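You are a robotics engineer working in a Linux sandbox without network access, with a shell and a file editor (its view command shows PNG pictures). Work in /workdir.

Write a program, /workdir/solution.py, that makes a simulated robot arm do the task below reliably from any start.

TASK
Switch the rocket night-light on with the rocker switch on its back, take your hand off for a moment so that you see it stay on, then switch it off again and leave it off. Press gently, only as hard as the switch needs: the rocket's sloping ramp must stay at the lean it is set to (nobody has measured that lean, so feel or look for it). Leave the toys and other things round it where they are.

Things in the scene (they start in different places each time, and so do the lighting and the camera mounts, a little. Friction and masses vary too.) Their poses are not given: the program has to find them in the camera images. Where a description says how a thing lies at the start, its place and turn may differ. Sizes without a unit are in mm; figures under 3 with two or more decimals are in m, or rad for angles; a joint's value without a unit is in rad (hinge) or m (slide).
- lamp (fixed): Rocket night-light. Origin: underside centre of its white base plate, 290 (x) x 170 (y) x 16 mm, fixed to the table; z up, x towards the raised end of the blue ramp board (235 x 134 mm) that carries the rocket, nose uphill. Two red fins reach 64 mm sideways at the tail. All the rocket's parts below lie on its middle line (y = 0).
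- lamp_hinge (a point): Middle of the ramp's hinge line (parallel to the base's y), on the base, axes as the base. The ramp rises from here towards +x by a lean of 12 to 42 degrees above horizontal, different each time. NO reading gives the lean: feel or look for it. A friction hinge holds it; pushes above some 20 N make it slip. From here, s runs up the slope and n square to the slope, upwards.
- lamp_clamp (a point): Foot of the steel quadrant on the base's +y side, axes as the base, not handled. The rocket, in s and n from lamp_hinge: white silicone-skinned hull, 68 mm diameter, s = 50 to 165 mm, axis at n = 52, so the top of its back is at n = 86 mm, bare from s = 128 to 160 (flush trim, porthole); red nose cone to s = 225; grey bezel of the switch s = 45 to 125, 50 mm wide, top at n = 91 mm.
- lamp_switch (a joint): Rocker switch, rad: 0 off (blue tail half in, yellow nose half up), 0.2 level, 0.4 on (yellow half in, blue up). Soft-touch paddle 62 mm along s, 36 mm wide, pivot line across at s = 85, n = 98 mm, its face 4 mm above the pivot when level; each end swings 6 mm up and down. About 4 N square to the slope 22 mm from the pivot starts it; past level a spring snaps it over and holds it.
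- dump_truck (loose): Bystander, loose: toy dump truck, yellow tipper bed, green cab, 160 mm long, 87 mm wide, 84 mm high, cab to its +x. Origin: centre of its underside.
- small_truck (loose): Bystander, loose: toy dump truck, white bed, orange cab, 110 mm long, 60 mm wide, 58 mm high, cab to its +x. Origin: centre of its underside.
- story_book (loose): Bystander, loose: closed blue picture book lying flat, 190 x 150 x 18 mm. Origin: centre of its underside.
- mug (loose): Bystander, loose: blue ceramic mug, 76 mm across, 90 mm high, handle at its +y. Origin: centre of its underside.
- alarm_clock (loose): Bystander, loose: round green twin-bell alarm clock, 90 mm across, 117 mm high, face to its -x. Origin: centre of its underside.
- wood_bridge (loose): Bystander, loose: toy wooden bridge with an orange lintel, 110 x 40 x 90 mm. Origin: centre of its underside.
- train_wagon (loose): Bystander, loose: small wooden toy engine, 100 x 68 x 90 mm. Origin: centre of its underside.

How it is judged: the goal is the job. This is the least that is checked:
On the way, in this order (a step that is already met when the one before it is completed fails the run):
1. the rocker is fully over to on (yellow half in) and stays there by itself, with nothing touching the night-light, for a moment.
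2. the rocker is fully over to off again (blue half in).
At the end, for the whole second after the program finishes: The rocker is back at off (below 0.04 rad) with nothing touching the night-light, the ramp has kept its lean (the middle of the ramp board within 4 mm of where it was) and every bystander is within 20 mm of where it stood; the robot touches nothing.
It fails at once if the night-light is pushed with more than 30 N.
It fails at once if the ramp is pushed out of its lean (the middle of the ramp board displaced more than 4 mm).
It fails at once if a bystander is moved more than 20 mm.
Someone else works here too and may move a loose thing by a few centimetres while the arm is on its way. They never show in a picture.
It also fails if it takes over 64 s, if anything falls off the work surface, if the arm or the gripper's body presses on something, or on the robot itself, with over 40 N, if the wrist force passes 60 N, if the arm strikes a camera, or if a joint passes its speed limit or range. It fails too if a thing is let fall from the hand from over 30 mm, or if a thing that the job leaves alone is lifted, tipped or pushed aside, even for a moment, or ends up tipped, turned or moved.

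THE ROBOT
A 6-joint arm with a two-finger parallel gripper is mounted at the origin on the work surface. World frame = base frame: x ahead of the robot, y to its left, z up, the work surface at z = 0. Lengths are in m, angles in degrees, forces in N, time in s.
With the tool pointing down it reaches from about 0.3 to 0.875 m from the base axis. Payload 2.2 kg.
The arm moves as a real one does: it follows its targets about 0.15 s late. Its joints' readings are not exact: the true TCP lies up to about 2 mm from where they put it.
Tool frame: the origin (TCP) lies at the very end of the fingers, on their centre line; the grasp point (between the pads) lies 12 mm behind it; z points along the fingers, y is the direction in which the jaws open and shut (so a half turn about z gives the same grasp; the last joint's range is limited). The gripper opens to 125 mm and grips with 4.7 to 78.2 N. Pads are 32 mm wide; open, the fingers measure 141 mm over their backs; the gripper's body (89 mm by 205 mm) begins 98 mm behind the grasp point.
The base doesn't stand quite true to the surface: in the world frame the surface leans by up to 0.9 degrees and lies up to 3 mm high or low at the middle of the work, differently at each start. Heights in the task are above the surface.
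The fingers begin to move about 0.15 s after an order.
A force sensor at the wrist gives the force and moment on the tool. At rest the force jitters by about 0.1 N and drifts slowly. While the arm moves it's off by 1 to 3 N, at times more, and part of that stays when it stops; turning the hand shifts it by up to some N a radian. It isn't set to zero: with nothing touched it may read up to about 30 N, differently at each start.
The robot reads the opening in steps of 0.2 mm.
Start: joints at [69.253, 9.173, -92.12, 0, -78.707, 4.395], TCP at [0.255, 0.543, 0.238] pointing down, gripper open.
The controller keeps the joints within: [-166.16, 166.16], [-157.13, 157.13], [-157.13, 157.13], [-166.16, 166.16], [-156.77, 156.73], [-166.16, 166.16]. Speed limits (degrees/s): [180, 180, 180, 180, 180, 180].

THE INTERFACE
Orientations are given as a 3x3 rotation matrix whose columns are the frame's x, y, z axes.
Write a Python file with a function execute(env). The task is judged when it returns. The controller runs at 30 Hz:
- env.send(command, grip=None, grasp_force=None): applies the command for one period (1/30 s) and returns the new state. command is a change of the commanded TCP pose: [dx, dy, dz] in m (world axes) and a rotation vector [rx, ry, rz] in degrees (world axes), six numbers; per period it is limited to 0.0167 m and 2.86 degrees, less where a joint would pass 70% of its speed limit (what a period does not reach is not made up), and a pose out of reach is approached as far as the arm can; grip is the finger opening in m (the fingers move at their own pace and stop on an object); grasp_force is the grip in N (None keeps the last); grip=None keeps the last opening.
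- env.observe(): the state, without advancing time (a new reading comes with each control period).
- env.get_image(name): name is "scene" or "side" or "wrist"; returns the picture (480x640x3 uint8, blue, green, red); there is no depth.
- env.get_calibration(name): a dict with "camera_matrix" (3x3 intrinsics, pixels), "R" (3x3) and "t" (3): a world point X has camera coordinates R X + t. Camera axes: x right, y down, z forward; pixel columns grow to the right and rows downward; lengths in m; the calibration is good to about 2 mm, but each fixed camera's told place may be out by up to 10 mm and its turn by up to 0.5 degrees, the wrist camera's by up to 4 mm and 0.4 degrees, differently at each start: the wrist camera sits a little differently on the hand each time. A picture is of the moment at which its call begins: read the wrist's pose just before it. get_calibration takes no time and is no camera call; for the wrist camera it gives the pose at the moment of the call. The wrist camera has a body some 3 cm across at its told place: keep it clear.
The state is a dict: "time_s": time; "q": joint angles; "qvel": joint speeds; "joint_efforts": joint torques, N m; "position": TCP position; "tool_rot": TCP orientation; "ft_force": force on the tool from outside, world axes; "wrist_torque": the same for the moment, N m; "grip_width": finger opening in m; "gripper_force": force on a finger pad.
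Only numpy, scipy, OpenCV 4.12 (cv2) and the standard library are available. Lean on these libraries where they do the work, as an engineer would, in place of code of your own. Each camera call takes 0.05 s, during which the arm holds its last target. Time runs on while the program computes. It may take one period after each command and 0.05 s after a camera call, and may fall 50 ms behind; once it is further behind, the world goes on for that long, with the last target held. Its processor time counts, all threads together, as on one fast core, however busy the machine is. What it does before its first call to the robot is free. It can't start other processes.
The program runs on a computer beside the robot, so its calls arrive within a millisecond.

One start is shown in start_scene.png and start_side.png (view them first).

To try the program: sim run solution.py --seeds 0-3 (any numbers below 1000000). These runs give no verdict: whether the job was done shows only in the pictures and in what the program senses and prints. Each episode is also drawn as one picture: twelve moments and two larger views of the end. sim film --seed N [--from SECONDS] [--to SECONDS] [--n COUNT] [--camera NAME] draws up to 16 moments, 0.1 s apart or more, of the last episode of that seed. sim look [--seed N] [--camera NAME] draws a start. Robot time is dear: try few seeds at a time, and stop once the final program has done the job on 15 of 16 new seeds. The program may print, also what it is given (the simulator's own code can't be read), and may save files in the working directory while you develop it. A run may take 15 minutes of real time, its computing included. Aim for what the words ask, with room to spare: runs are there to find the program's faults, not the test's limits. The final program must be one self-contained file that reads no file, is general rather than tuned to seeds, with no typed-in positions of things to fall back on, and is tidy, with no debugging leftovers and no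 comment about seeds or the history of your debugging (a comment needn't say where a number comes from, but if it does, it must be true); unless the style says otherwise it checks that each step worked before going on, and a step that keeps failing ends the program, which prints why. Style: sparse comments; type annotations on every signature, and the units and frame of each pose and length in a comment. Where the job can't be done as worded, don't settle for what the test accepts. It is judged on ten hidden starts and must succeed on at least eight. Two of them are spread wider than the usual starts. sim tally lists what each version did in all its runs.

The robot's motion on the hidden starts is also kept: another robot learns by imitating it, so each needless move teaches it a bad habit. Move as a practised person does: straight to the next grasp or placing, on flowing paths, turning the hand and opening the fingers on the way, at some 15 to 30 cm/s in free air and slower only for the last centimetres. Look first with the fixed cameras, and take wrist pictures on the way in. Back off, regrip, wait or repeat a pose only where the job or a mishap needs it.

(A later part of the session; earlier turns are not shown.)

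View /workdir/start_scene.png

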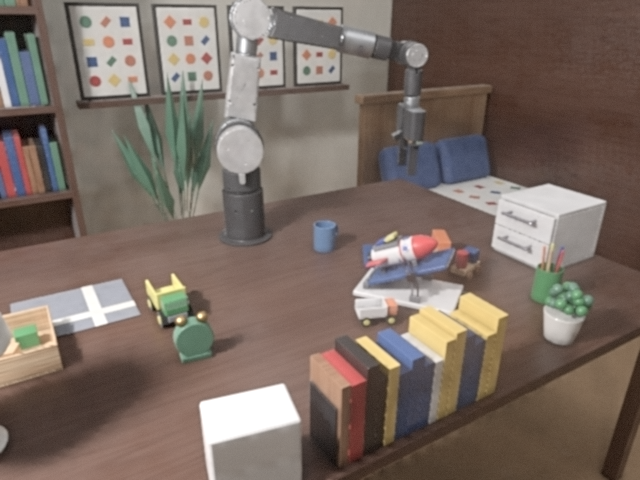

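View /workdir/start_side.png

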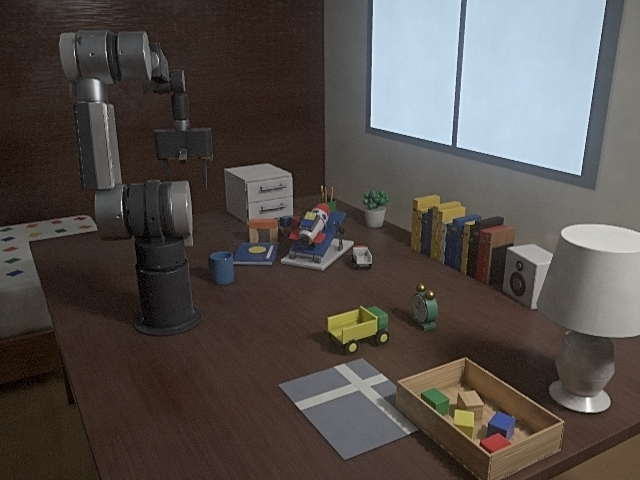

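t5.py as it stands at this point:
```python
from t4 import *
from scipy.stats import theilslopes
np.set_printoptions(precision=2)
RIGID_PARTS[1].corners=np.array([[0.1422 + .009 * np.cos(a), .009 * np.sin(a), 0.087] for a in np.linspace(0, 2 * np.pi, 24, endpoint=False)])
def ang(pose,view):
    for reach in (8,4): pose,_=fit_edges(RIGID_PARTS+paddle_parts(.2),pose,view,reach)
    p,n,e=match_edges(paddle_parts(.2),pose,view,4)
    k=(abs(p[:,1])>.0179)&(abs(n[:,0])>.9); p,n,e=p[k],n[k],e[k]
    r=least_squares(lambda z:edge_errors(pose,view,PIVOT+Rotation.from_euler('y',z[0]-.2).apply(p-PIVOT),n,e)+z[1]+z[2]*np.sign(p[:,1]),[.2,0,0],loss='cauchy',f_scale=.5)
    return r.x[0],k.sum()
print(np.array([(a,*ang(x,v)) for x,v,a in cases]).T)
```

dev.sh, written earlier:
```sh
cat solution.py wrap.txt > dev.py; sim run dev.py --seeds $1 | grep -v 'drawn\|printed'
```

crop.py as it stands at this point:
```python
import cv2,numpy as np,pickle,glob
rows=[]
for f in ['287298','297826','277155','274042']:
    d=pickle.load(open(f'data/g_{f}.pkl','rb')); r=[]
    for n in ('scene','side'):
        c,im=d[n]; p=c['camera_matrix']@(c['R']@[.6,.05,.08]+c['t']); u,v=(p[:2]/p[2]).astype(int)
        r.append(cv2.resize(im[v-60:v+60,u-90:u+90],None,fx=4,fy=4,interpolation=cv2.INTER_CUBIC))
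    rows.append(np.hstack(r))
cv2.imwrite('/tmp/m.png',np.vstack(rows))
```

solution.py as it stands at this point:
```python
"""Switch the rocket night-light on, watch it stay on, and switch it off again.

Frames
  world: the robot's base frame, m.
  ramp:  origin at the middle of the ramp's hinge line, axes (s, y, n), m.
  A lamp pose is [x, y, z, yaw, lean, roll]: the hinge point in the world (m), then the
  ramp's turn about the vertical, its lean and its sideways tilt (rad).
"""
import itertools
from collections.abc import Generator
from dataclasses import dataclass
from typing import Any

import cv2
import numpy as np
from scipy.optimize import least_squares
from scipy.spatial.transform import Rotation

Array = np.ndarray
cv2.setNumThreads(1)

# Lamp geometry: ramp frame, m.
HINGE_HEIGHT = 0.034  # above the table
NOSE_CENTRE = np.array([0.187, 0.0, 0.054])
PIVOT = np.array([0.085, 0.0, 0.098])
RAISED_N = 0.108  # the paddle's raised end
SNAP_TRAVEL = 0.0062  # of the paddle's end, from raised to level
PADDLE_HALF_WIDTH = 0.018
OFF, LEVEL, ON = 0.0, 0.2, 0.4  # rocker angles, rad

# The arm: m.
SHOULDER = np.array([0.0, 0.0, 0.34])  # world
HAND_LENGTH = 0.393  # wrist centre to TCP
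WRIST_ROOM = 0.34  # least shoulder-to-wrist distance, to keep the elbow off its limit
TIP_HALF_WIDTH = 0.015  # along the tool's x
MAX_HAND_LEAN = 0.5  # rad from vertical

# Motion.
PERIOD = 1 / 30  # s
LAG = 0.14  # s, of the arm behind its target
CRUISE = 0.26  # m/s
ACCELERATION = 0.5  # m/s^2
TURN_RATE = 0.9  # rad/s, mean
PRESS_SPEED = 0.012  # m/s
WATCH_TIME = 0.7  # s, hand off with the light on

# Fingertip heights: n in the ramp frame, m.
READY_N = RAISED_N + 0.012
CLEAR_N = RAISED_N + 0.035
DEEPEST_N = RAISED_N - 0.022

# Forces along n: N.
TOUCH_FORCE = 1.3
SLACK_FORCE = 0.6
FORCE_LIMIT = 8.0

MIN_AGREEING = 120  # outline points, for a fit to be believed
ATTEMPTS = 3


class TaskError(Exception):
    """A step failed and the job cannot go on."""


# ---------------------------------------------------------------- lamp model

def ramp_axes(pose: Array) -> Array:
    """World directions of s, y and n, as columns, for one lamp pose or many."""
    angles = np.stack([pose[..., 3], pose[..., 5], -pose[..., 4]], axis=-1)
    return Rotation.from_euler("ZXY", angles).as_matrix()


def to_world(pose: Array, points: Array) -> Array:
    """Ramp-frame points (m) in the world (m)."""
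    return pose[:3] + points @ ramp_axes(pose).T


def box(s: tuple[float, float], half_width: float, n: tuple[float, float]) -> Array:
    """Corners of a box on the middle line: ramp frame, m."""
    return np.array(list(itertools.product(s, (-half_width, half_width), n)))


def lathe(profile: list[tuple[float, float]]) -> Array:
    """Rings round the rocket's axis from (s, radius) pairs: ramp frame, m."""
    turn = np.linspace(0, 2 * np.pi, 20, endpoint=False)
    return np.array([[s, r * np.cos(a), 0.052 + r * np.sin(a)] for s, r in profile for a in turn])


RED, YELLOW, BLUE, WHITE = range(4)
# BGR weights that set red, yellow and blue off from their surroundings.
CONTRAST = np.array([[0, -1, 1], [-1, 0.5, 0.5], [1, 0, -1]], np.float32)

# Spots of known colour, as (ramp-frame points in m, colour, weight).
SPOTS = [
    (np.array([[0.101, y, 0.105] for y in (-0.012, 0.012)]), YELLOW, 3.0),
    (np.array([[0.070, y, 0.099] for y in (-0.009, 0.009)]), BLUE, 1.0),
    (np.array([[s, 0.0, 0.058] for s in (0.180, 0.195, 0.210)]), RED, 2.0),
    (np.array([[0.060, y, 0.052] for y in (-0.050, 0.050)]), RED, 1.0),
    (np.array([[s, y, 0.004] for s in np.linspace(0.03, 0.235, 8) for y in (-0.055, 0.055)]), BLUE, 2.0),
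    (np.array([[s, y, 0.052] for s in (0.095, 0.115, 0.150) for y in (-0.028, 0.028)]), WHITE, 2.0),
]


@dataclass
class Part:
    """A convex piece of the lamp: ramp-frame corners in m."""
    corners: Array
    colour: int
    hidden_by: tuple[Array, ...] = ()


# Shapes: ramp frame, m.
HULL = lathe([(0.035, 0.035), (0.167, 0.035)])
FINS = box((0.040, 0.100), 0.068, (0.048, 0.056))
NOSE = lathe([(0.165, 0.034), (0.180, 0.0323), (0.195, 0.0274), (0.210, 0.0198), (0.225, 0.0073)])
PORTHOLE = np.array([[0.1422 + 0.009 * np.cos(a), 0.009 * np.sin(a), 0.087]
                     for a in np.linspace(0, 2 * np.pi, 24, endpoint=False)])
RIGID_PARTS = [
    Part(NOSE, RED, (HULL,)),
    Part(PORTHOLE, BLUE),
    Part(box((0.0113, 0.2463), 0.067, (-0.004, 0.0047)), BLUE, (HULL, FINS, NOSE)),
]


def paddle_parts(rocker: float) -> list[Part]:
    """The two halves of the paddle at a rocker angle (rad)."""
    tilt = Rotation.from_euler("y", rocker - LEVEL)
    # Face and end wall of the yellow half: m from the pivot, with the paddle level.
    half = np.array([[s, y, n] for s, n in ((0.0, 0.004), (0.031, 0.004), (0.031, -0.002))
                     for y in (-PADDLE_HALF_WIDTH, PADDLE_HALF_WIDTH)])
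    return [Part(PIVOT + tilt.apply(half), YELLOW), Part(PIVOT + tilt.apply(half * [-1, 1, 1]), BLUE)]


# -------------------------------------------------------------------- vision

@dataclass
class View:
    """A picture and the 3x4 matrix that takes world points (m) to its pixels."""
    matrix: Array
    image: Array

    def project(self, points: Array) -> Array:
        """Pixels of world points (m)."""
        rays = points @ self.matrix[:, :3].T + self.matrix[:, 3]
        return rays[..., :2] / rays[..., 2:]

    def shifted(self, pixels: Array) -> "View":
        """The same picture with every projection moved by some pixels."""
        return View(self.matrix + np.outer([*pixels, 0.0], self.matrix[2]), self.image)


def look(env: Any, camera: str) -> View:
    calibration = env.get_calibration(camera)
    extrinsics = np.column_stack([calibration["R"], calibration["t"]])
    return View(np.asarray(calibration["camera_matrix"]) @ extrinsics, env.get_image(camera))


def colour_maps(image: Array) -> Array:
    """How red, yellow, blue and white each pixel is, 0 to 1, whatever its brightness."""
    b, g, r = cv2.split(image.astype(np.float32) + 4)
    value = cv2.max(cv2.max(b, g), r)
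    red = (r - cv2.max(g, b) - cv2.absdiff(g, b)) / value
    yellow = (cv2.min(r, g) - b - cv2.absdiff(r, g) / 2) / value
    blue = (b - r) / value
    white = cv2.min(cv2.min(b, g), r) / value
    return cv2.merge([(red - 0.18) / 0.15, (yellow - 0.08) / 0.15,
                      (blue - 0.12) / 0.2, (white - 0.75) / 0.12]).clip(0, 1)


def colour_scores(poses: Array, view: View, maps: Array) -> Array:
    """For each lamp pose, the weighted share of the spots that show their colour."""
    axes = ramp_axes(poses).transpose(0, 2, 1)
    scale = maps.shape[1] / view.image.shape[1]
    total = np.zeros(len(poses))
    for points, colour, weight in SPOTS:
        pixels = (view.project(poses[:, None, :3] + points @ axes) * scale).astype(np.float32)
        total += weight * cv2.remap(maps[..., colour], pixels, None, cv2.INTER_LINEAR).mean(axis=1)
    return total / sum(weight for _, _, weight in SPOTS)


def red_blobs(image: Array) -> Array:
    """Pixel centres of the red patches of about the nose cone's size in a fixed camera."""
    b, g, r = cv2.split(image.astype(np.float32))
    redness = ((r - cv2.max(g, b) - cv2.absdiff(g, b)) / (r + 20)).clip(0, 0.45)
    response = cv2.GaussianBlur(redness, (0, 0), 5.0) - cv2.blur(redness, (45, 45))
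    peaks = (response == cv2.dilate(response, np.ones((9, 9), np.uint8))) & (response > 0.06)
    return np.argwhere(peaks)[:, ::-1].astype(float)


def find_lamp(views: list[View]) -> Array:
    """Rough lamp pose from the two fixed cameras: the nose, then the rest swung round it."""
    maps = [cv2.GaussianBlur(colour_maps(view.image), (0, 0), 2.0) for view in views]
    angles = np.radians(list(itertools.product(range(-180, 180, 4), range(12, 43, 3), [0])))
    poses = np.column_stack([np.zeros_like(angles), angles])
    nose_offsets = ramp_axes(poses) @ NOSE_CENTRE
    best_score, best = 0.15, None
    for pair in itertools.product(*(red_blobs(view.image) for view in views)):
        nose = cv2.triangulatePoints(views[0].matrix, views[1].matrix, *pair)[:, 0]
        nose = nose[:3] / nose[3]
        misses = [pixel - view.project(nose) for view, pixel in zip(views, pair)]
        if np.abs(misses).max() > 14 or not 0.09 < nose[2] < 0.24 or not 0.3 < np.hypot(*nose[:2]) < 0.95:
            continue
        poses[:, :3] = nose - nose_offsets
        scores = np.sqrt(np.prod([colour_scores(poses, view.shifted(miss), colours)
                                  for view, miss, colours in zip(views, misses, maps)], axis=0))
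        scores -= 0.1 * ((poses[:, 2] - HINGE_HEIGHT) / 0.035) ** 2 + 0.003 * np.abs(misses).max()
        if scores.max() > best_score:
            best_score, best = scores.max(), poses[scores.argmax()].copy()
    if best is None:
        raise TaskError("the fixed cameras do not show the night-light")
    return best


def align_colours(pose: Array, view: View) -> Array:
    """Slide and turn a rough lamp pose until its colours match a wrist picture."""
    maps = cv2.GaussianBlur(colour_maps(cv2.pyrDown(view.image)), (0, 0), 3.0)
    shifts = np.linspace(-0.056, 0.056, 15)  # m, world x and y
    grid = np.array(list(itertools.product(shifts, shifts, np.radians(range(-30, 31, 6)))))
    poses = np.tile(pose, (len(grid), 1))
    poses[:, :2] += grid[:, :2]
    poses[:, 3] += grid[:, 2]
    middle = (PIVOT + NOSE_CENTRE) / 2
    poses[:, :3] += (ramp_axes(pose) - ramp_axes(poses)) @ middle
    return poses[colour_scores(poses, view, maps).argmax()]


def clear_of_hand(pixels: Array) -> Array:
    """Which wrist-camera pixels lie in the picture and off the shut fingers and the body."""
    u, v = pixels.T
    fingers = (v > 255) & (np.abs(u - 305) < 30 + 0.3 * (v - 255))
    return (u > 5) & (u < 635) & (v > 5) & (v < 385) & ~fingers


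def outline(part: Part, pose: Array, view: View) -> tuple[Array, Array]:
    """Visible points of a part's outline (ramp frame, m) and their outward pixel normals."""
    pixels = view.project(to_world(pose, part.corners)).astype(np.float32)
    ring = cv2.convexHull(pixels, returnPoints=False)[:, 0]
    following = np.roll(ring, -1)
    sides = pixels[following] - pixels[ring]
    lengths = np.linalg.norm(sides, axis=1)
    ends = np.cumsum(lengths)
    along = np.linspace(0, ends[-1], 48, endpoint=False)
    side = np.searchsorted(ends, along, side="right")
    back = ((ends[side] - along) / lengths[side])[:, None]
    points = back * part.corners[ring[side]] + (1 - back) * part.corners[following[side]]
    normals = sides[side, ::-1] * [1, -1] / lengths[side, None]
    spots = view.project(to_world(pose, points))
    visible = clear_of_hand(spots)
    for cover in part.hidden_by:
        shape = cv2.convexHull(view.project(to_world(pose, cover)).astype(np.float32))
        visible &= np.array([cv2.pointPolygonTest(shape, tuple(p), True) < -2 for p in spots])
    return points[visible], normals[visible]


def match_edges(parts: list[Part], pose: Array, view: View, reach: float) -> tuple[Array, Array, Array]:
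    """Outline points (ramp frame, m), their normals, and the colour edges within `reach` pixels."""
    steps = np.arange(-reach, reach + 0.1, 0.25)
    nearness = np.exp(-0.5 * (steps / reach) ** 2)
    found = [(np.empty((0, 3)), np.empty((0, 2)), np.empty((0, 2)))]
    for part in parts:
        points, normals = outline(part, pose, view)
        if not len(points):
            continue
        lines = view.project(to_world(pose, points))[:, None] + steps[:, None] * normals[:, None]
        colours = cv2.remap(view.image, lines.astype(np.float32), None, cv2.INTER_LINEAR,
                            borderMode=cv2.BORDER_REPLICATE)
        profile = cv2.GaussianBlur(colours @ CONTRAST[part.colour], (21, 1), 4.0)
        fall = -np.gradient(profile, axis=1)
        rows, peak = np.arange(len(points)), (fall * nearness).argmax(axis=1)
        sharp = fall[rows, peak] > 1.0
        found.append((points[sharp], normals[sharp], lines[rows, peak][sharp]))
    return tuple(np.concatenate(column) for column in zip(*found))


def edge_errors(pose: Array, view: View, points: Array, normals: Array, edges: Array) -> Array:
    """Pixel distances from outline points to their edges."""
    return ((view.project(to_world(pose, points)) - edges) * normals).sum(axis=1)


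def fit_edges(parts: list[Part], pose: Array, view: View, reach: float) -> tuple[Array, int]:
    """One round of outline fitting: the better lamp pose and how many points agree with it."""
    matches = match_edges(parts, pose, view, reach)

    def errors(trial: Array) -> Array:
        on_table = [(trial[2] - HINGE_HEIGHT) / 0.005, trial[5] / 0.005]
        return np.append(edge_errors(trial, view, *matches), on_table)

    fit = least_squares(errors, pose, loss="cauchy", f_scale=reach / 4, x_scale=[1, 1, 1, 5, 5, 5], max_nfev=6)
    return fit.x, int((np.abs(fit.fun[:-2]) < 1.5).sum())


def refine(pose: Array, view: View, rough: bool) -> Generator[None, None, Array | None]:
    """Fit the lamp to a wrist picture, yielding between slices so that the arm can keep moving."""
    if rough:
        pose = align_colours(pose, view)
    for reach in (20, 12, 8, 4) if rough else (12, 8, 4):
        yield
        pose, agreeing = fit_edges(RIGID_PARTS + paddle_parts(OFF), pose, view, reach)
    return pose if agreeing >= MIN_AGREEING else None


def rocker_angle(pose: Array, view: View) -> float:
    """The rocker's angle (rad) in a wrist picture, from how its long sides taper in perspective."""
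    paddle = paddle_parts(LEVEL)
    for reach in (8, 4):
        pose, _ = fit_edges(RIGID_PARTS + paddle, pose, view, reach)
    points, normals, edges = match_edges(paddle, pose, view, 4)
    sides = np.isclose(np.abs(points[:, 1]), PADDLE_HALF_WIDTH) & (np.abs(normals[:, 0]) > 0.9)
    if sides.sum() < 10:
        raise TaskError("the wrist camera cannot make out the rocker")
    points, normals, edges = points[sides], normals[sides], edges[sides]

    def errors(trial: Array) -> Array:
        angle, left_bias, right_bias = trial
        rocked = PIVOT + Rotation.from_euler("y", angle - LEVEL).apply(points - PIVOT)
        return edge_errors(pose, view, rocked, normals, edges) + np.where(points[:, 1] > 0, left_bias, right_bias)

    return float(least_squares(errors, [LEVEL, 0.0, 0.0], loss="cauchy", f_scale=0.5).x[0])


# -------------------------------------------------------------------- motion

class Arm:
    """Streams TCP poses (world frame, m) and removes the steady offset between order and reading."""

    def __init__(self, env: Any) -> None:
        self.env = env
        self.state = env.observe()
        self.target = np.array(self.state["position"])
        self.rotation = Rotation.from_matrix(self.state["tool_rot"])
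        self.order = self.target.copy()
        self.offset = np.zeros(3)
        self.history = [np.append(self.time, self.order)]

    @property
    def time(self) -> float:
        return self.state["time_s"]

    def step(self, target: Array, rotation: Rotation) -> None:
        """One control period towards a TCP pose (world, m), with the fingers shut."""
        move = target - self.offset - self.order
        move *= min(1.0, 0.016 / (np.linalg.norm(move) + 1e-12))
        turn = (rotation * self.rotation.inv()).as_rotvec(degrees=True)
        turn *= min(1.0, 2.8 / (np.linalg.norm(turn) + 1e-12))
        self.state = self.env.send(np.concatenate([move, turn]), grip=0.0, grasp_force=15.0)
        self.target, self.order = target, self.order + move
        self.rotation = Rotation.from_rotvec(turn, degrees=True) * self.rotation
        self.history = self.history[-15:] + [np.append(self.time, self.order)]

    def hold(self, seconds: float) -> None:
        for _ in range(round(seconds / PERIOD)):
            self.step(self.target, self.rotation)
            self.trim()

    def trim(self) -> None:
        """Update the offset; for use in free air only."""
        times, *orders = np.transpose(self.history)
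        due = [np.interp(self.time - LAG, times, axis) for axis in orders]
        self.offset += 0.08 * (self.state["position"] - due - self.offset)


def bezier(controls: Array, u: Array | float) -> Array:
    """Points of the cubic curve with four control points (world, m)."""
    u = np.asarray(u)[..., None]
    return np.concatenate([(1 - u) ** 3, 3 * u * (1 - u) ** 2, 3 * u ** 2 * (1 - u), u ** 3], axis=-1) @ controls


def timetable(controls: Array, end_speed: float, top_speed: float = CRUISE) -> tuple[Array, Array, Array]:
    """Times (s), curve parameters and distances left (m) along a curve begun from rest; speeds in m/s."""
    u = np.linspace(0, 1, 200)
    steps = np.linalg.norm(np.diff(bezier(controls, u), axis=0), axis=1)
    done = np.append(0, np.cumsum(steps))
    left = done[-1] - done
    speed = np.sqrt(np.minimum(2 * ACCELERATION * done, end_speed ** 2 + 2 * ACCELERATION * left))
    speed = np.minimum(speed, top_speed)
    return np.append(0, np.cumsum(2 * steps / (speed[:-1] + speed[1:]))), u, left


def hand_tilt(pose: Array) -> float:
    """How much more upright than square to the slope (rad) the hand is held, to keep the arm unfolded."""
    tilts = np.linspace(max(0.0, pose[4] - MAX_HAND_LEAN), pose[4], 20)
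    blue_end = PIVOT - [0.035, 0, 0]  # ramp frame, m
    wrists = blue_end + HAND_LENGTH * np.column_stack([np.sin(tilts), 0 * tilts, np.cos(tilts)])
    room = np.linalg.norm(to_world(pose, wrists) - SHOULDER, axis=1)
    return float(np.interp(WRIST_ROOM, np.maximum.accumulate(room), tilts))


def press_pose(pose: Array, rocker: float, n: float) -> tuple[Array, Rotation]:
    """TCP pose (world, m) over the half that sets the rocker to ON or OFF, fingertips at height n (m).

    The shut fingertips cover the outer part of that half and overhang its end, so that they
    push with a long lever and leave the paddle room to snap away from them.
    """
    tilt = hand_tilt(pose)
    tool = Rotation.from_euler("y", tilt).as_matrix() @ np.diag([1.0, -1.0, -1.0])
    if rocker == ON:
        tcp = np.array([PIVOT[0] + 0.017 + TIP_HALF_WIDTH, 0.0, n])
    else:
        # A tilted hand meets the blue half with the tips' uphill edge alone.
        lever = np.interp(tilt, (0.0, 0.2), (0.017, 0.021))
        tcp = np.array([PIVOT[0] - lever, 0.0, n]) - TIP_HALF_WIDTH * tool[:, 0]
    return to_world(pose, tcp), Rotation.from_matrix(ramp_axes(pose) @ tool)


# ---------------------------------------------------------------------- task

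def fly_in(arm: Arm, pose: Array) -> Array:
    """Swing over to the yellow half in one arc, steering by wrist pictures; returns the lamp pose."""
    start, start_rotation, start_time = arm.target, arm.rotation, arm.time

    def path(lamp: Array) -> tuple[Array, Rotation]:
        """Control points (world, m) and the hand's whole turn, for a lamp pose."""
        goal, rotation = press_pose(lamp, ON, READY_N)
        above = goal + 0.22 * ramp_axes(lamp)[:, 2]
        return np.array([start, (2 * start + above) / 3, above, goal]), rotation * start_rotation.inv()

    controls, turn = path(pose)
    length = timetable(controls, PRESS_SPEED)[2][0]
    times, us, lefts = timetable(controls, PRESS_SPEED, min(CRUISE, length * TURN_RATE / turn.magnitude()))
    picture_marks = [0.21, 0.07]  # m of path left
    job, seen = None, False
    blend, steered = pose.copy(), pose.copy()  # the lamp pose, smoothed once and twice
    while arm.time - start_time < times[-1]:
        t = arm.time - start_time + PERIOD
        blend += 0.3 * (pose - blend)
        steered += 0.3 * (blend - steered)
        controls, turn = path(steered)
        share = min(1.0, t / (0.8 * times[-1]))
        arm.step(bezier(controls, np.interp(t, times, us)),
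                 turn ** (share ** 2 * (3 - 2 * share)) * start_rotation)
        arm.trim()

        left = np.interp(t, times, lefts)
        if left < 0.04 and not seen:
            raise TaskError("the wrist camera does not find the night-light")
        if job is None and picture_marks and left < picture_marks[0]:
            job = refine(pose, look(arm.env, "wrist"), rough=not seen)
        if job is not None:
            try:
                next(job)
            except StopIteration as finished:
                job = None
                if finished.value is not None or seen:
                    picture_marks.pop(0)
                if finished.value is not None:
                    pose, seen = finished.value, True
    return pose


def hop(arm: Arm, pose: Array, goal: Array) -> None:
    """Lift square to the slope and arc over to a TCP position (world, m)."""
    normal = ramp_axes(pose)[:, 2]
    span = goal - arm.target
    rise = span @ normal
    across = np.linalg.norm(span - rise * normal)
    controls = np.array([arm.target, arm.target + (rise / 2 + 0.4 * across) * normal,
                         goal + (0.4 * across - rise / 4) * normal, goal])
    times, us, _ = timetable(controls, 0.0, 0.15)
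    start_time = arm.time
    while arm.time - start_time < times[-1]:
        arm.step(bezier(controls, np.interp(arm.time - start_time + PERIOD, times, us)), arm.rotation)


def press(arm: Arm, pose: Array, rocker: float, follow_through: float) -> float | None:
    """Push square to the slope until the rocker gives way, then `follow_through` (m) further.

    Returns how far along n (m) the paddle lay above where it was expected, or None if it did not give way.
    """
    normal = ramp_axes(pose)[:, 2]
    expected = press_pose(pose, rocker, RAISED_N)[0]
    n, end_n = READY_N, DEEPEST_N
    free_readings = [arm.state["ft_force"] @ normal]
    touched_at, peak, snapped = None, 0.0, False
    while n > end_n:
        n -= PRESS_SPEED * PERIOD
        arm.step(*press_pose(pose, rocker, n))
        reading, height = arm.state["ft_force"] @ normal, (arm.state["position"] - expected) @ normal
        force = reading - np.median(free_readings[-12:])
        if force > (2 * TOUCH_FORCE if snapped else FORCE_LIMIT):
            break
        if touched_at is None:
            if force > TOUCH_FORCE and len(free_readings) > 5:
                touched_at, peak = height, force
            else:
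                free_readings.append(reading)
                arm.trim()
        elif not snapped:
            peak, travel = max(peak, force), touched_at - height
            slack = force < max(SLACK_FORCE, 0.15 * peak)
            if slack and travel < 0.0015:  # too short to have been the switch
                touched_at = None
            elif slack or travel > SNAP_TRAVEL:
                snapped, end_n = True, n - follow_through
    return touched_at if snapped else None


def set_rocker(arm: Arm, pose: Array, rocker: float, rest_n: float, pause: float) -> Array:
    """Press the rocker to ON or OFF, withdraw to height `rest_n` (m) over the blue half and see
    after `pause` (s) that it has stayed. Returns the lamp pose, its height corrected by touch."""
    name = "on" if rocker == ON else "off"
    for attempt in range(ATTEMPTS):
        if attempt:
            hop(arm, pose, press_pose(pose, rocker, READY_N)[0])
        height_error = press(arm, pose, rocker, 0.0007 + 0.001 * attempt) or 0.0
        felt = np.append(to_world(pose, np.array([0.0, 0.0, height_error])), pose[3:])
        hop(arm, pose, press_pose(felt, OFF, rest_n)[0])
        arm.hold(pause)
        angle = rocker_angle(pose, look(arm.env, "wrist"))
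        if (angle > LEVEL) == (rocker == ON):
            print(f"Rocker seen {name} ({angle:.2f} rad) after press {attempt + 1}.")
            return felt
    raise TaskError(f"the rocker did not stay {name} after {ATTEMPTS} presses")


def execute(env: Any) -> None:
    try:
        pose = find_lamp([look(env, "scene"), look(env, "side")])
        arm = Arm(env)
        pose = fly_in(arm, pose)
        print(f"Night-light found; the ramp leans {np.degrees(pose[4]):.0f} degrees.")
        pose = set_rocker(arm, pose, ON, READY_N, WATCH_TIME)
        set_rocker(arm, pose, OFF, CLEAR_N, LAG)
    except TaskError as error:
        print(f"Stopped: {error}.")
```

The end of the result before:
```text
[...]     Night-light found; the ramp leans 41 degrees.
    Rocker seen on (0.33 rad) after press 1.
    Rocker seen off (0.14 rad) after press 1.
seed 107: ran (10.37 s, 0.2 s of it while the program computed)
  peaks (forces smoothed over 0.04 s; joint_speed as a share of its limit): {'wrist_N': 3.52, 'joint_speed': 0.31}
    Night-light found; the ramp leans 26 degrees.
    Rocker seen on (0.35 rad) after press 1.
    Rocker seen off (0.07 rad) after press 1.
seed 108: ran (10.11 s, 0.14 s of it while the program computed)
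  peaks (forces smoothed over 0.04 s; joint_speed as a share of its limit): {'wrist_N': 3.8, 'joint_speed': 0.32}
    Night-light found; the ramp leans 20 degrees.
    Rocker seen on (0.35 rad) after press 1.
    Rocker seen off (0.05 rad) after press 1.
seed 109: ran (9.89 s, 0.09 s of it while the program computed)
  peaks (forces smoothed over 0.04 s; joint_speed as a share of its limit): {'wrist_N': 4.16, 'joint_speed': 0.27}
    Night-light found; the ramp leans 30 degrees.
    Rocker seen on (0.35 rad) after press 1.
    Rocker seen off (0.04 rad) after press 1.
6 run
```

```bash
cd /workdir; bash dev.sh 106; cat > t5.py <<'E'
import pickle,glob,numpy as np
from solution import *
np.set_printoptions(precision=2,suppress=True,linewidth=250)
cases=[]
for f in sorted(glob.glob('data/p_*')):
    d=pickle.load(open(f,'rb')); cases+=[(d['pose'],View(*d['shots'][i]),a) for i,a in ((2,ON),(3,OFF))]
for f in sorted(glob.glob('data/r_*')):
    d=pickle.load(open(f,'rb')); x=[e[3] for e in d['ev'] if e[0]=='fly_in'][0]; cases+=[(x,View(*d['shots'][i][1:]),a) for i,a in ((4 if len(d['shots'])==6 else 5,ON),(-1,OFF))]
def ang(pose,view,rounds,face,pb):
    a=LEVEL
    for _ in range(rounds):
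        paddle=paddle_parts(a)
        for reach in (8,4): pose,_=fit_edges(RIGID_PARTS+paddle,pose,view,reach)
        p,n,e=match_edges(paddle,pose,view,4); q=Rotation.from_euler('y',LEVEL-a).apply(p-PIVOT)
        k=np.isclose(abs(p[:,1]),.018)&(abs(n[:,0])>.9)
        if face: k&=(q[:,2]>.0039)&(abs(q[:,0])<face)&(abs(q[:,0])>.002)
        q,n,e=q[k],n[k],e[k]
        a=least_squares(lambda z:edge_errors(pose,view,PIVOT+Rotation.from_euler('y',z[0]-.2).apply(q),n,e)+np.where(q[:,1]>0,z[1],z[2])+pb*z[3]*(q[:,0]>0),[.2,0,0,0],loss='cauchy',f_scale=.5).x[0]
        r=a; a=np.clip(a,0,.4)
    return r
if __name__=='__main__':
  print('tilt',np.array([np.degrees(hand_tilt(x)) for x,_,_ in cases[::2]]))
  for o in ((1,0,0),(2,0,0),(1,.027,0),(2,.028,0),(2,.028,1)):
    r=np.array([ang(x,v,*o) for x,v,a in cases]); print(o); print(r[::2]); print(r[1::2])
  c=[c for c in cases if hand_tilt(c[0])>.2]
  cv2.imwrite('/tmp/m.png',np.hstack([cv2.resize(v.image[120:300,255:355],None,fx=4,fy=4,interpolation=cv2.INTER_CUBIC) for _,v,_ in c]))
E
python3 t5.py
```

View /tmp/m.png

```text
seed 106: ran (10.97 s, 0.38 s of it while the program computed)
  peaks (forces smoothed over 0.04 s; joint_speed as a share of its limit): {'wrist_N': 4.11, 'joint_speed': 0.25}
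    Night-light found; the ramp leans 41 degrees.
    Rocker seen on (0.32 rad) after press 1.
    Rocker seen off (0.14 rad) after press 1.
    data/r_283787.pkl lamp [623.  -49.6  35. ] [-10.   41.    0.7] tilt 12 coarse err [-10.6 -14.5  -0.5] [-2.  1.]
    agree [151, 156, 160, 162, 195, 194, 195, 146, 147, 150, 148] angles [0.32, 0.14] q3 -132
     press: touch [117.2  -0.  107.5] err [ 0.2 -0.   1.1] depth 7.3 F 3.1 3.2 3.0 3.0 3.1 2.9 3.0 2.9 3.0 2.4 2.1 2.0 1.1 -0.3 0.4 -0.1 0.1 -0.2 -0.2 0.1 -0.7 -1.1 -0.3 -0.7 -0.2
     press: touch [ 49.5  -0.2 109.3] err [ 0.2 -0.2  1.8] depth 6.0 F 4.0 4.7 4.2 4.0 3.8 3.5 3.1 2.6 2.1 1.1 0.4 0.1 -0.1 0.2 0.0 -0.2 -0.0 -0.6 -1.5 -0.7 0.2 -0.5
1 run
tilt [ 0.    0.16 12.39 12.98  7.17  0.73  1.19  1.18  0.  ]
(1, 0, 0)
[0.32 0.35 0.32 0.34 0.34 0.32 0.34 0.34 0.32]
[0.03 0.07 0.14 0.09 0.08 0.06 0.03 0.06 0.01]
(2, 0, 0)
[0.33 0.4  0.37 0.38 0.38 0.36 0.39 0.37 0.36]
[-0.    0.06  0.09  0.06  0.05  0.01 -0.02  0.02 -0.03]
(1, 0.027, 0)
[0.31 0.34 0.32 0.34 0.32 0.31 0.34 0.33 0.3 ]
[0.02 0.08 0.14 0.09 0.08 0.05 0.01 0.06 0.01]
(2, 0.028, 0)
[0.32 0.39 0.35 0.37 0.36 0.34 0.38 0.36 0.34]
[ 0.    0.06  0.1   0.07  0.05 -0.   -0.02  0.02 -0.04]
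(2, 0.028, 1)
[0.32 0.42 0.4  0.42 0.44 0.41 0.39 0.37 0.46]
[0.04 0.17 0.15 0.11 0.15 0.07 0.   0.06 0.01]
```

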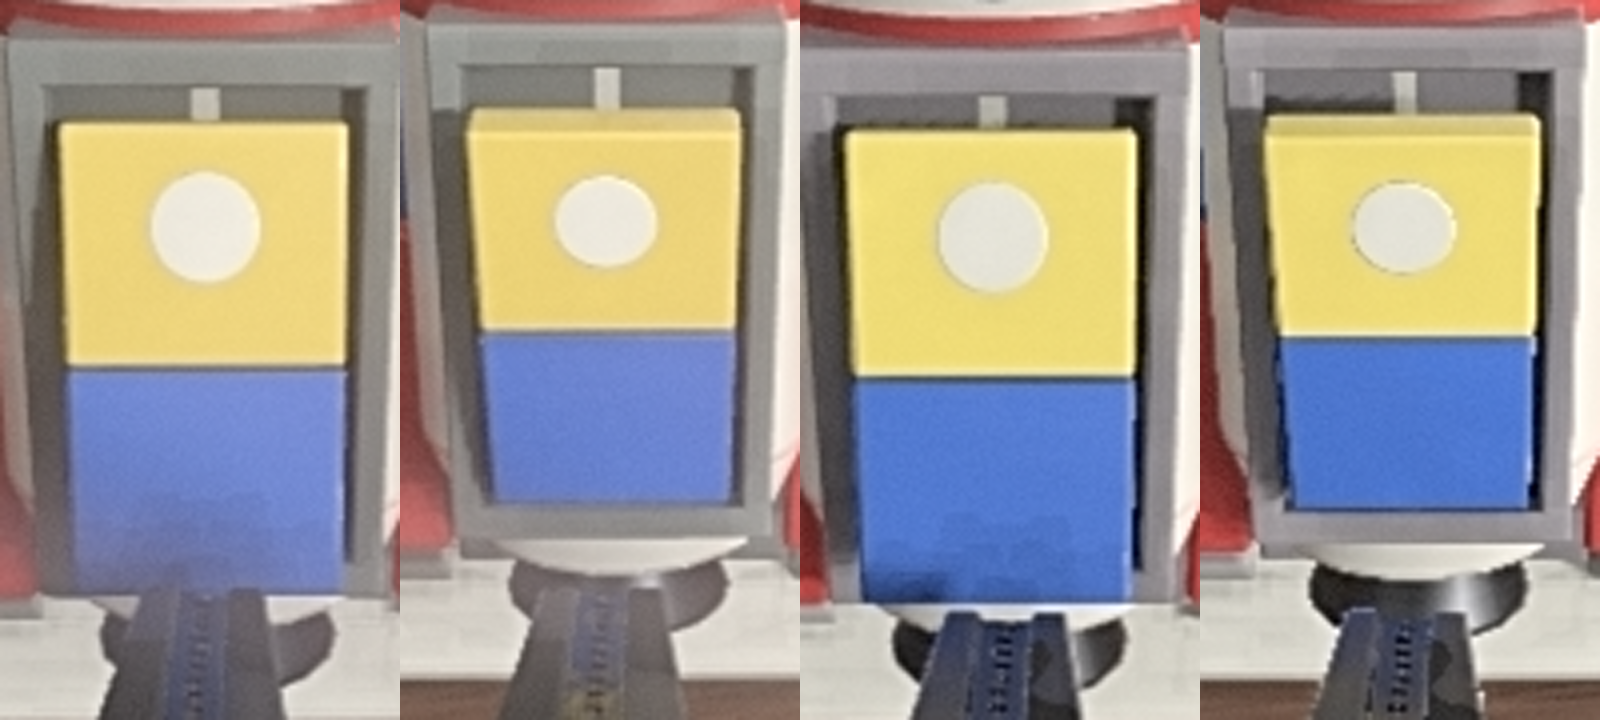

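```bash
cd /workdir; sed 's/^MAX_HAND_LEAN = 0.5/MAX_HAND_LEAN = 0.26/' solution.py | cat - wrap.txt > fault.py; sim run fault.py --seeds 103 | grep -v drawn; cat > t10.py <<'E'
from t5 import *
def one(pose,view,a):
    paddle=paddle_parts(a)
    for reach in (8,4): pose,_=fit_edges(RIGID_PARTS+paddle,pose,view,reach)
    p,n,e=match_edges(paddle,pose,view,4); q=Rotation.from_euler('y',LEVEL-a).apply(p-PIVOT)
    k=np.isclose(abs(p[:,1]),.018)&(abs(n[:,0])>.9); q,n,e=q[k],n[k],e[k]
    return least_squares(lambda z:edge_errors(pose,view,PIVOT+Rotation.from_euler('y',z[0]-.2).apply(q),n,e)+np.where(q[:,1]>0,z[1],z[2]),[.2,0,0],loss='cauchy',f_scale=.5).x[0]
def allp(pose,view):
    for reach in (8,4): pose,_=fit_edges(RIGID_PARTS,pose,view,reach)
    A=np.linspace(-.1,.5,13); c=[np.minimum(abs(edge_errors(pose,view,*match_edges(paddle_parts(a),pose,view,6))),3).mean() for a in A]; return A[np.argmin(c)]
print('tilt',np.array([np.degrees(hand_tilt(x)) for x,_,_ in cases[::2]]),[f[-10:] for f in sorted(glob.glob('data/r_*'))])
for nm,f in dict(lvl=lambda x,v:one(x,v,.2),off=lambda x,v:one(x,v,0),on=lambda x,v:one(x,v,.4),it2=lambda x,v:ang(x,v,2,0,0),it3=lambda x,v:ang(x,v,3,0,0),allp=allp).items():
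    r=np.array([f(x,v) for x,v,a in cases]); print(nm); print(r[::2]); print(r[1::2])
E
python3 t10.py
```

```text
seed 103: ran (10.67 s, 0.33 s of it while the program computed)
  peaks (forces smoothed over 0.04 s; joint_speed as a share of its limit): {'wrist_N': 3.69, 'joint_speed': 0.24}
  printed:
    Night-light found; the ramp leans 38 degrees.
    Rocker seen on (0.30 rad) after press 1.
    Rocker seen off (0.17 rad) after press 1.
    data/r_279699.pkl lamp [575.3  21.3  30.8] [12.6 37.8 -0.1] tilt 23 coarse err [-14.1  -3.5   4.8] [-0.6  1.2]
    agree [100, 155, 153, 158, 170, 177, 178, 140, 140, 138, 147] angles [0.3, 0.17] q3 -122
     press: touch [117.1   0.2 108.7] err [0.1 0.2 1.1] depth 8.0 F 2.6 2.8 3.2 2.7 2.7 2.8 2.7 2.4 2.0 1.7 1.7 1.2 1.0 0.6 0.5 0.4 -0.3 -0.3 -0.2 -0.5 -0.4 -0.4 -0.1 -1.1 -1.4 -1.3 -1.1
     press: touch [ 50.5   0.3 113. ] err [0.3 0.3 1.7] depth 6.8 F 1.5 3.6 4.2 3.9 3.5 3.5 3.1 3.0 2.7 2.2 1.6 1.2 0.2 -0.4 -0.0 -0.2 -0.7 -1.0 -0.2 -0.8 -1.6 -1.7 -0.8 -1.1
1 run
tilt [ 0.    0.16  9.16 12.39 12.98  7.17  0.73  1.19  1.18  0.  ] ['279699.pkl', '283787.pkl', '284869.pkl', '287298.pkl', '287396.pkl', '297826.pkl', '308501.pkl', '309808.pkl']
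lvl
[0.32 0.35 0.3  0.32 0.34 0.34 0.32 0.34 0.34 0.32]
[0.03 0.07 0.16 0.14 0.09 0.08 0.06 0.03 0.06 0.01]
off
[0.22 0.27 0.19 0.19 0.21 0.22 0.26 0.25 0.26 0.22]
[-0.01  0.01 -0.02 -0.01 -0.    0.02 -0.04 -0.01 -0.   -0.04]
on
[0.33 0.38 0.37 0.38 0.39 0.38 0.38 0.4  0.39 0.38]
[0.07 0.12 0.   0.07 0.09 0.14 0.08 0.08 0.12 0.06]
it2
[0.33 0.4  0.36 0.37 0.38 0.38 0.36 0.39 0.37 0.36]
[-0.    0.06  0.14  0.09  0.06  0.05  0.01 -0.02  0.02 -0.03]
it3
[0.33 0.39 0.38 0.38 0.38 0.38 0.38 0.4  0.39 0.37]
[-0.01  0.05  0.11  0.05  0.04  0.03 -0.02 -0.01  0.01 -0.04]
allp
[0.3  0.35 0.5  0.35 0.4  0.45 0.35 0.35 0.4  0.35]
[-0.05  0.05  0.05  0.05  0.05  0.1  -0.    0.1   0.05  0.05]
```

```bash
cd /workdir; python3 - <<'E'
s=open('solution.py').read()
def rep(a,b):
    global s
    assert s.count(a)==1,a
    s=s.replace(a,b)
rep('''def rocker_angle(pose: Array, view: View) -> float:
    """The rocker's angle (rad) in a wrist picture, from how its long sides taper in perspective."""
    paddle = paddle_parts(LEVEL)''','''def fit_rocker(pose: Array, view: View, guess: float) -> float:
    """Improve a guess at the rocker's angle (rad) from how its long sides taper in a wrist picture."""
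    paddle = paddle_parts(guess)''')
rep("angle - LEVEL).apply","angle - guess).apply")
rep('''[LEVEL, 0.0, 0.0], loss="cauchy", f_scale=0.5).x[0])
''','''[LEVEL, 0.0, 0.0], loss="cauchy", f_scale=0.5).x[0].clip(OFF, ON))


def rocker_angle(pose: Array, view: View) -> float:
    """The rocker's angle (rad) in a wrist picture."""
    return fit_rocker(pose, view, fit_rocker(pose, view, ON))
''')
open('solution.py','w').write(s)
E
python3 -c "
from t5 import *
r=np.array([rocker_angle(x,v) for x,v,a in cases]); print(r[::2]); print(r[1::2]); assert r[::2].min()>.3 and r[1::2].max()<.1" && sim run solution.py --seeds 200-205 | grep -v 'drawn\|printed'
```

```text
[0.33 0.4  0.38 0.39 0.38 0.39 0.37 0.4  0.39 0.39]
[0.   0.06 0.   0.04 0.05 0.07 0.02 0.02 0.05 0.  ]
seed 200: ran (9.91 s, 0.28 s of it while the program computed)
  peaks (forces smoothed over 0.04 s; joint_speed as a share of its limit): {'wrist_N': 3.25, 'joint_speed': 0.23}
    Night-light found; the ramp leans 29 degrees.
    Rocker seen on (0.38 rad) after press 1.
    Rocker seen off (0.01 rad) after press 1.
seed 201: ran (10.35 s, 0.25 s of it while the program computed)
  peaks (forces smoothed over 0.04 s; joint_speed as a share of its limit): {'wrist_N': 3.76, 'joint_speed': 0.32}
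    Night-light found; the ramp leans 32 degrees.
    Rocker seen on (0.38 rad) after press 1.
    Rocker seen off (0.06 rad) after press 1.
seed 202: ran (10.61 s, 0.24 s of it while the program computed)
  peaks (forces smoothed over 0.04 s; joint_speed as a share of its limit): {'wrist_N': 3.61, 'joint_speed': 0.49}
    Night-light found; the ramp leans 20 degrees.
    Rocker seen on (0.37 rad) after press 1.
    Rocker seen off (0.05 rad) after press 1.
seed 203: ran (10.32 s, 0.22 s of it while the program computed)
  peaks (forces smoothed over 0.04 s; joint_speed as a share of its limit): {'wrist_N': 3.73, 'joint_speed': 0.35}
    Night-light found; the ramp leans 21 degrees.
    Rocker seen on (0.38 rad) after press 1.
    Rocker seen off (0.02 rad) after press 1.
seed 204: ran (10.09 s, 0.39 s of it while the program computed)
  peaks (forces smoothed over 0.04 s; joint_speed as a share of its limit): {'wrist_N': 4.01, 'joint_speed': 0.3}
    Night-light found; the ramp leans 12 degrees.
    Rocker seen on (0.37 rad) after press 1.
    Rocker seen off (0.06 rad) after press 1.
seed 205: ran (10.72 s, 0.06 s of it while the program computed)
  peaks (forces smoothed over 0.04 s; joint_speed as a share of its limit): {'wrist_N': 3.54, 'joint_speed': 0.24}
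    Night-light found; the ramp leans 24 degrees.
    Rocker seen on (0.35 rad) after press 1.
    Rocker seen off (0.06 rad) after press 1.
6 run
```

```bash
cd /workdir; sim run solution.py --seeds 206-210 | grep -v 'drawn\|printed'; sim run solution.py --seeds 211-215 | grep -v 'drawn\|printed'; python3 -c "
import cv2,glob,numpy as np
ims=[cv2.imread(glob.glob(f'pics/film_*_{s}.png')[-1]) for s in range(200,216)]
a=[cv2.resize(i[735:945,220:360],None,fx=1.7,fy=1.7,interpolation=cv2.INTER_CUBIC) for i in ims]
b=[cv2.resize(i[790:1000,820:1030],(238,238)) for i in ims]
cv2.imwrite('/tmp/m.png',np.vstack([np.hstack(x) for x in (a[:8],b[:8],a[8:],b[8:])]))"; sim tally
```

View /tmp/m.png

```text
seed 206: ran (13.57 s, 0.22 s of it while the program computed)
  peaks (forces smoothed over 0.04 s; joint_speed as a share of its limit): {'wrist_N': 4.41, 'joint_speed': 0.32}
    Night-light found; the ramp leans 39 degrees.
    Rocker seen on (0.39 rad) after press 2.
    Rocker seen off (0.06 rad) after press 1.
seed 207: ran (10.37 s, 0.13 s of it while the program computed)
  peaks (forces smoothed over 0.04 s; joint_speed as a share of its limit): {'wrist_N': 5.02, 'joint_speed': 0.32}
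    Night-light found; the ramp leans 35 degrees.
    Rocker seen on (0.36 rad) after press 1.
    Rocker seen off (0.02 rad) after press 1.
seed 208: ran (10.27 s, 0.28 s of it while the program computed)
  peaks (forces smoothed over 0.04 s; joint_speed as a share of its limit): {'wrist_N': 4.38, 'joint_speed': 0.22}
    Night-light found; the ramp leans 39 degrees.
    Rocker seen on (0.40 rad) after press 1.
    Rocker seen off (0.08 rad) after press 1.
seed 209: ran (10.44 s, 0.24 s of it while the program computed)
  peaks (forces smoothed over 0.04 s; joint_speed as a share of its limit): {'wrist_N': 3.8, 'joint_speed': 0.25}
    Night-light found; the ramp leans 15 degrees.
    Rocker seen on (0.40 rad) after press 1.
    Rocker seen off (0.07 rad) after press 1.
seed 210: ran (10.4 s, 0.1 s of it while the program computed)
  peaks (forces smoothed over 0.04 s; joint_speed as a share of its limit): {'wrist_N': 4.06, 'joint_speed': 0.49}
    Night-light found; the ramp leans 12 degrees.
    Rocker seen on (0.40 rad) after press 1.
    Rocker seen off (0.02 rad) after press 1.
5 run
seed 211: ran (10.37 s, 0.1 s of it while the program computed)
  peaks (forces smoothed over 0.04 s; joint_speed as a share of its limit): {'wrist_N': 3.57, 'joint_speed': 0.42}
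    Night-light found; the ramp leans 21 degrees.
    Rocker seen on (0.40 rad) after press 1.
    Rocker seen off (0.07 rad) after press 1.
seed 212: ran (10.65 s, 0.18 s of it while the program computed)
  peaks (forces smoothed over 0.04 s; joint_speed as a share of its limit): {'wrist_N': 3.48, 'joint_speed': 0.31}
    Night-light found; the ramp leans 17 degrees.
    Rocker seen on (0.35 rad) after press 1.
    Rocker seen off (0.04 rad) after press 1.
seed 213: ran (10.32 s, 0.15 s of it while the program computed)
  peaks (forces smoothed over 0.04 s; joint_speed as a share of its limit): {'wrist_N': 3.39, 'joint_speed': 0.24}
    Night-light found; the ramp leans 24 degrees.
    Rocker seen on (0.36 rad) after press 1.
    Rocker seen off (0.03 rad) after press 1.
seed 214: ran (10.63 s, 0.17 s of it while the program computed)
  peaks (forces smoothed over 0.04 s; joint_speed as a share of its limit): {'wrist_N': 3.44, 'joint_speed': 0.45}
    Night-light found; the ramp leans 26 degrees.
    Rocker seen on (0.33 rad) after press 1.
    Rocker seen off (0.04 rad) after press 1.
seed 215: ran (10.89 s, 0.16 s of it while the program computed)
  peaks (forces smoothed over 0.04 s; joint_speed as a share of its limit): {'wrist_N': 3.7, 'joint_speed': 0.31}
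    Night-light found; the ramp leans 26 degrees.
    Rocker seen on (0.39 rad) after press 1.
    Rocker seen off (0.02 rad) after press 1.
5 run
version 1, grab.py: 4 runs, on seeds 0-3; peak wrist force 1 N, highest fall 0 mm, largest shift of a thing to be left alone 0 mm
version 2, explore.py: 3 runs, on seeds 1-3; peak wrist force 3 N, highest fall 0 mm, largest shift of a thing to be left alone 0 mm
version 3, probe.py: 2 runs, on seeds 2-3; peak wrist force 14 N, highest fall 0 mm, largest shift of a thing to be left alone 0 mm
version 4, dev.py: 2 runs, on seeds 0-1; peak wrist force 4 N, highest fall 0 mm, largest shift of a thing to be left alone 0 mm
version 5, dev.py: 4 runs, on seeds 15,18,21,24; peak wrist force 5 N, highest fall 0 mm, largest shift of a thing to be left alone 0 mm
version 6, dev.py: 3 runs, on seeds 0,15,18; peak wrist force 4 N, highest fall 0 mm, largest shift of a thing to be left alone 0 mm
version 7, fault.py: 1 runs, on seeds 1; peak wrist force 4 N, highest fall 0 mm, largest shift of a thing to be left alone 0 mm
version 8, solution.py: 10 runs, on seeds 100-109; peak wrist force 4 N, highest fall 0 mm, largest shift of a thing to be left alone 0 mm
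version 9, dev.py: 1 runs, on seeds 106; peak wrist force 4 N, highest fall 0 mm, largest shift of a thing to be left alone 0 mm
version 10, fault.py: 1 runs, on seeds 103; peak wrist force 4 N, highest fall 0 mm, largest shift of a thing to be left alone 0 mm
version 11, solution.py as it stands: 16 runs, on seeds 200-215; peak wrist force 5 N, highest fall 0 mm, largest shift of a thing to be left alone 0 mm
```

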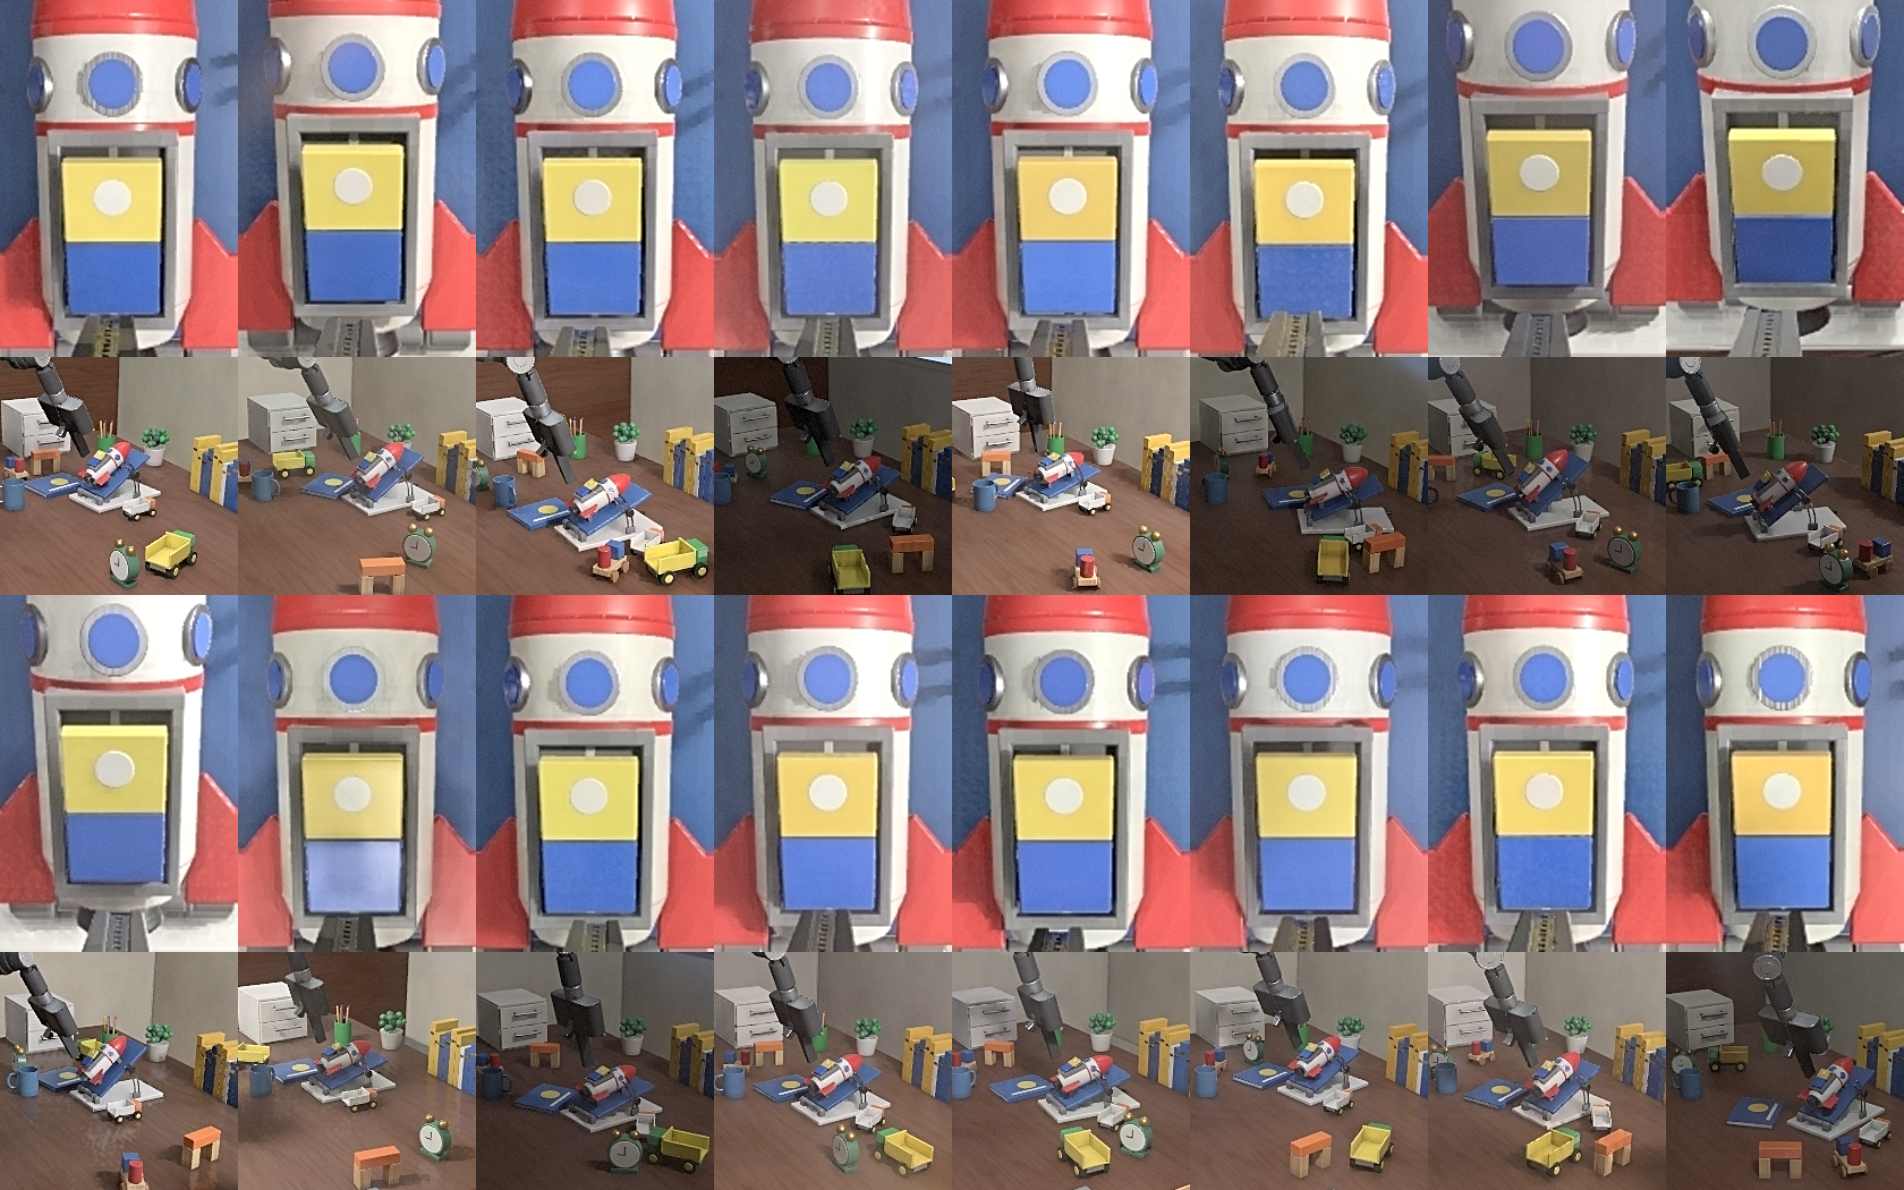

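```bash
cd /workdir; sim film --seed 206 --from 3.2 --to 9.2 --n 16 --camera wrist; cp "$(ls -t pics/part_*206* | head -1)" /tmp/m.png; sim tally | tail -1
```

View /tmp/m.png

```text
picture: /workdir/pics/part_1_206.png
version 11, solution.py as it stands: 16 runs, on seeds 200-215; peak wrist force 5 N, highest fall 0 mm, largest shift of a thing to be left alone 0 mm
```

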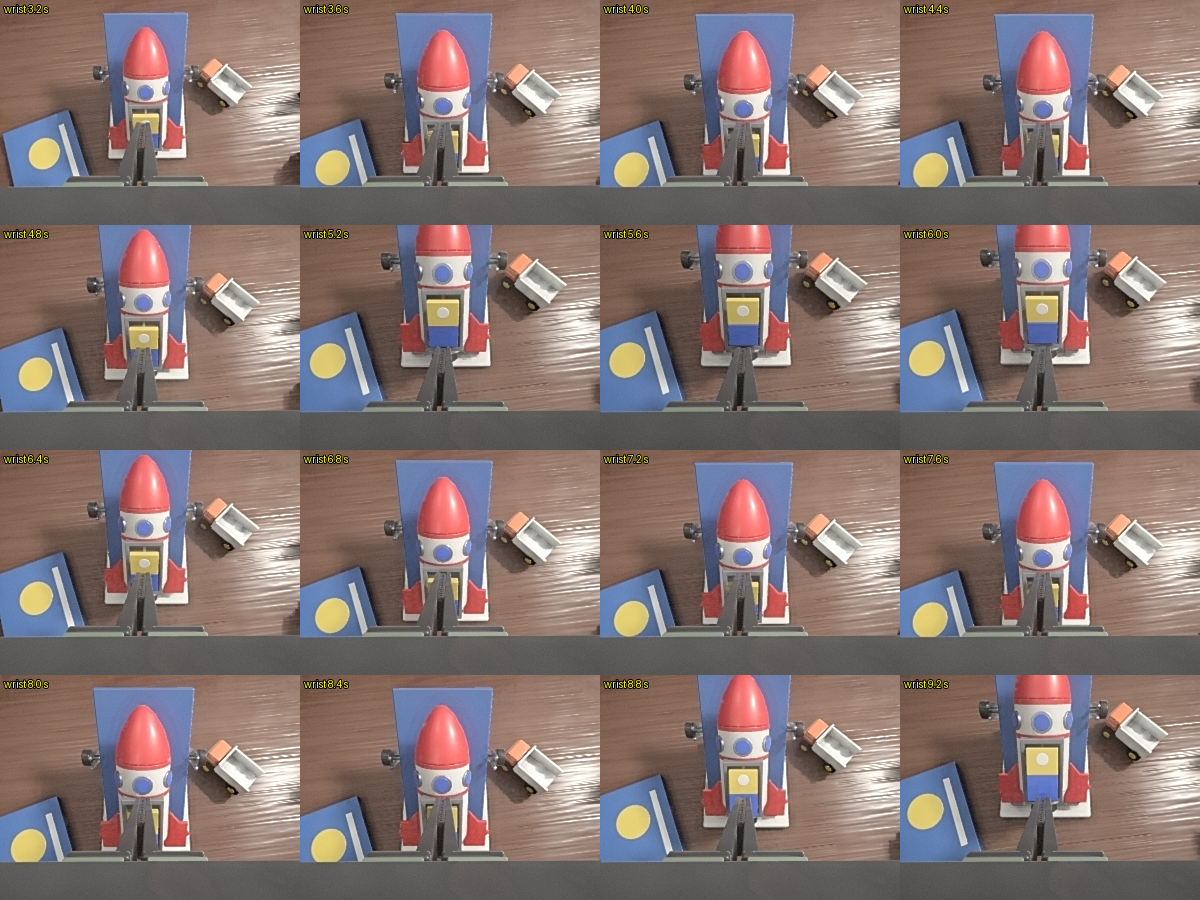

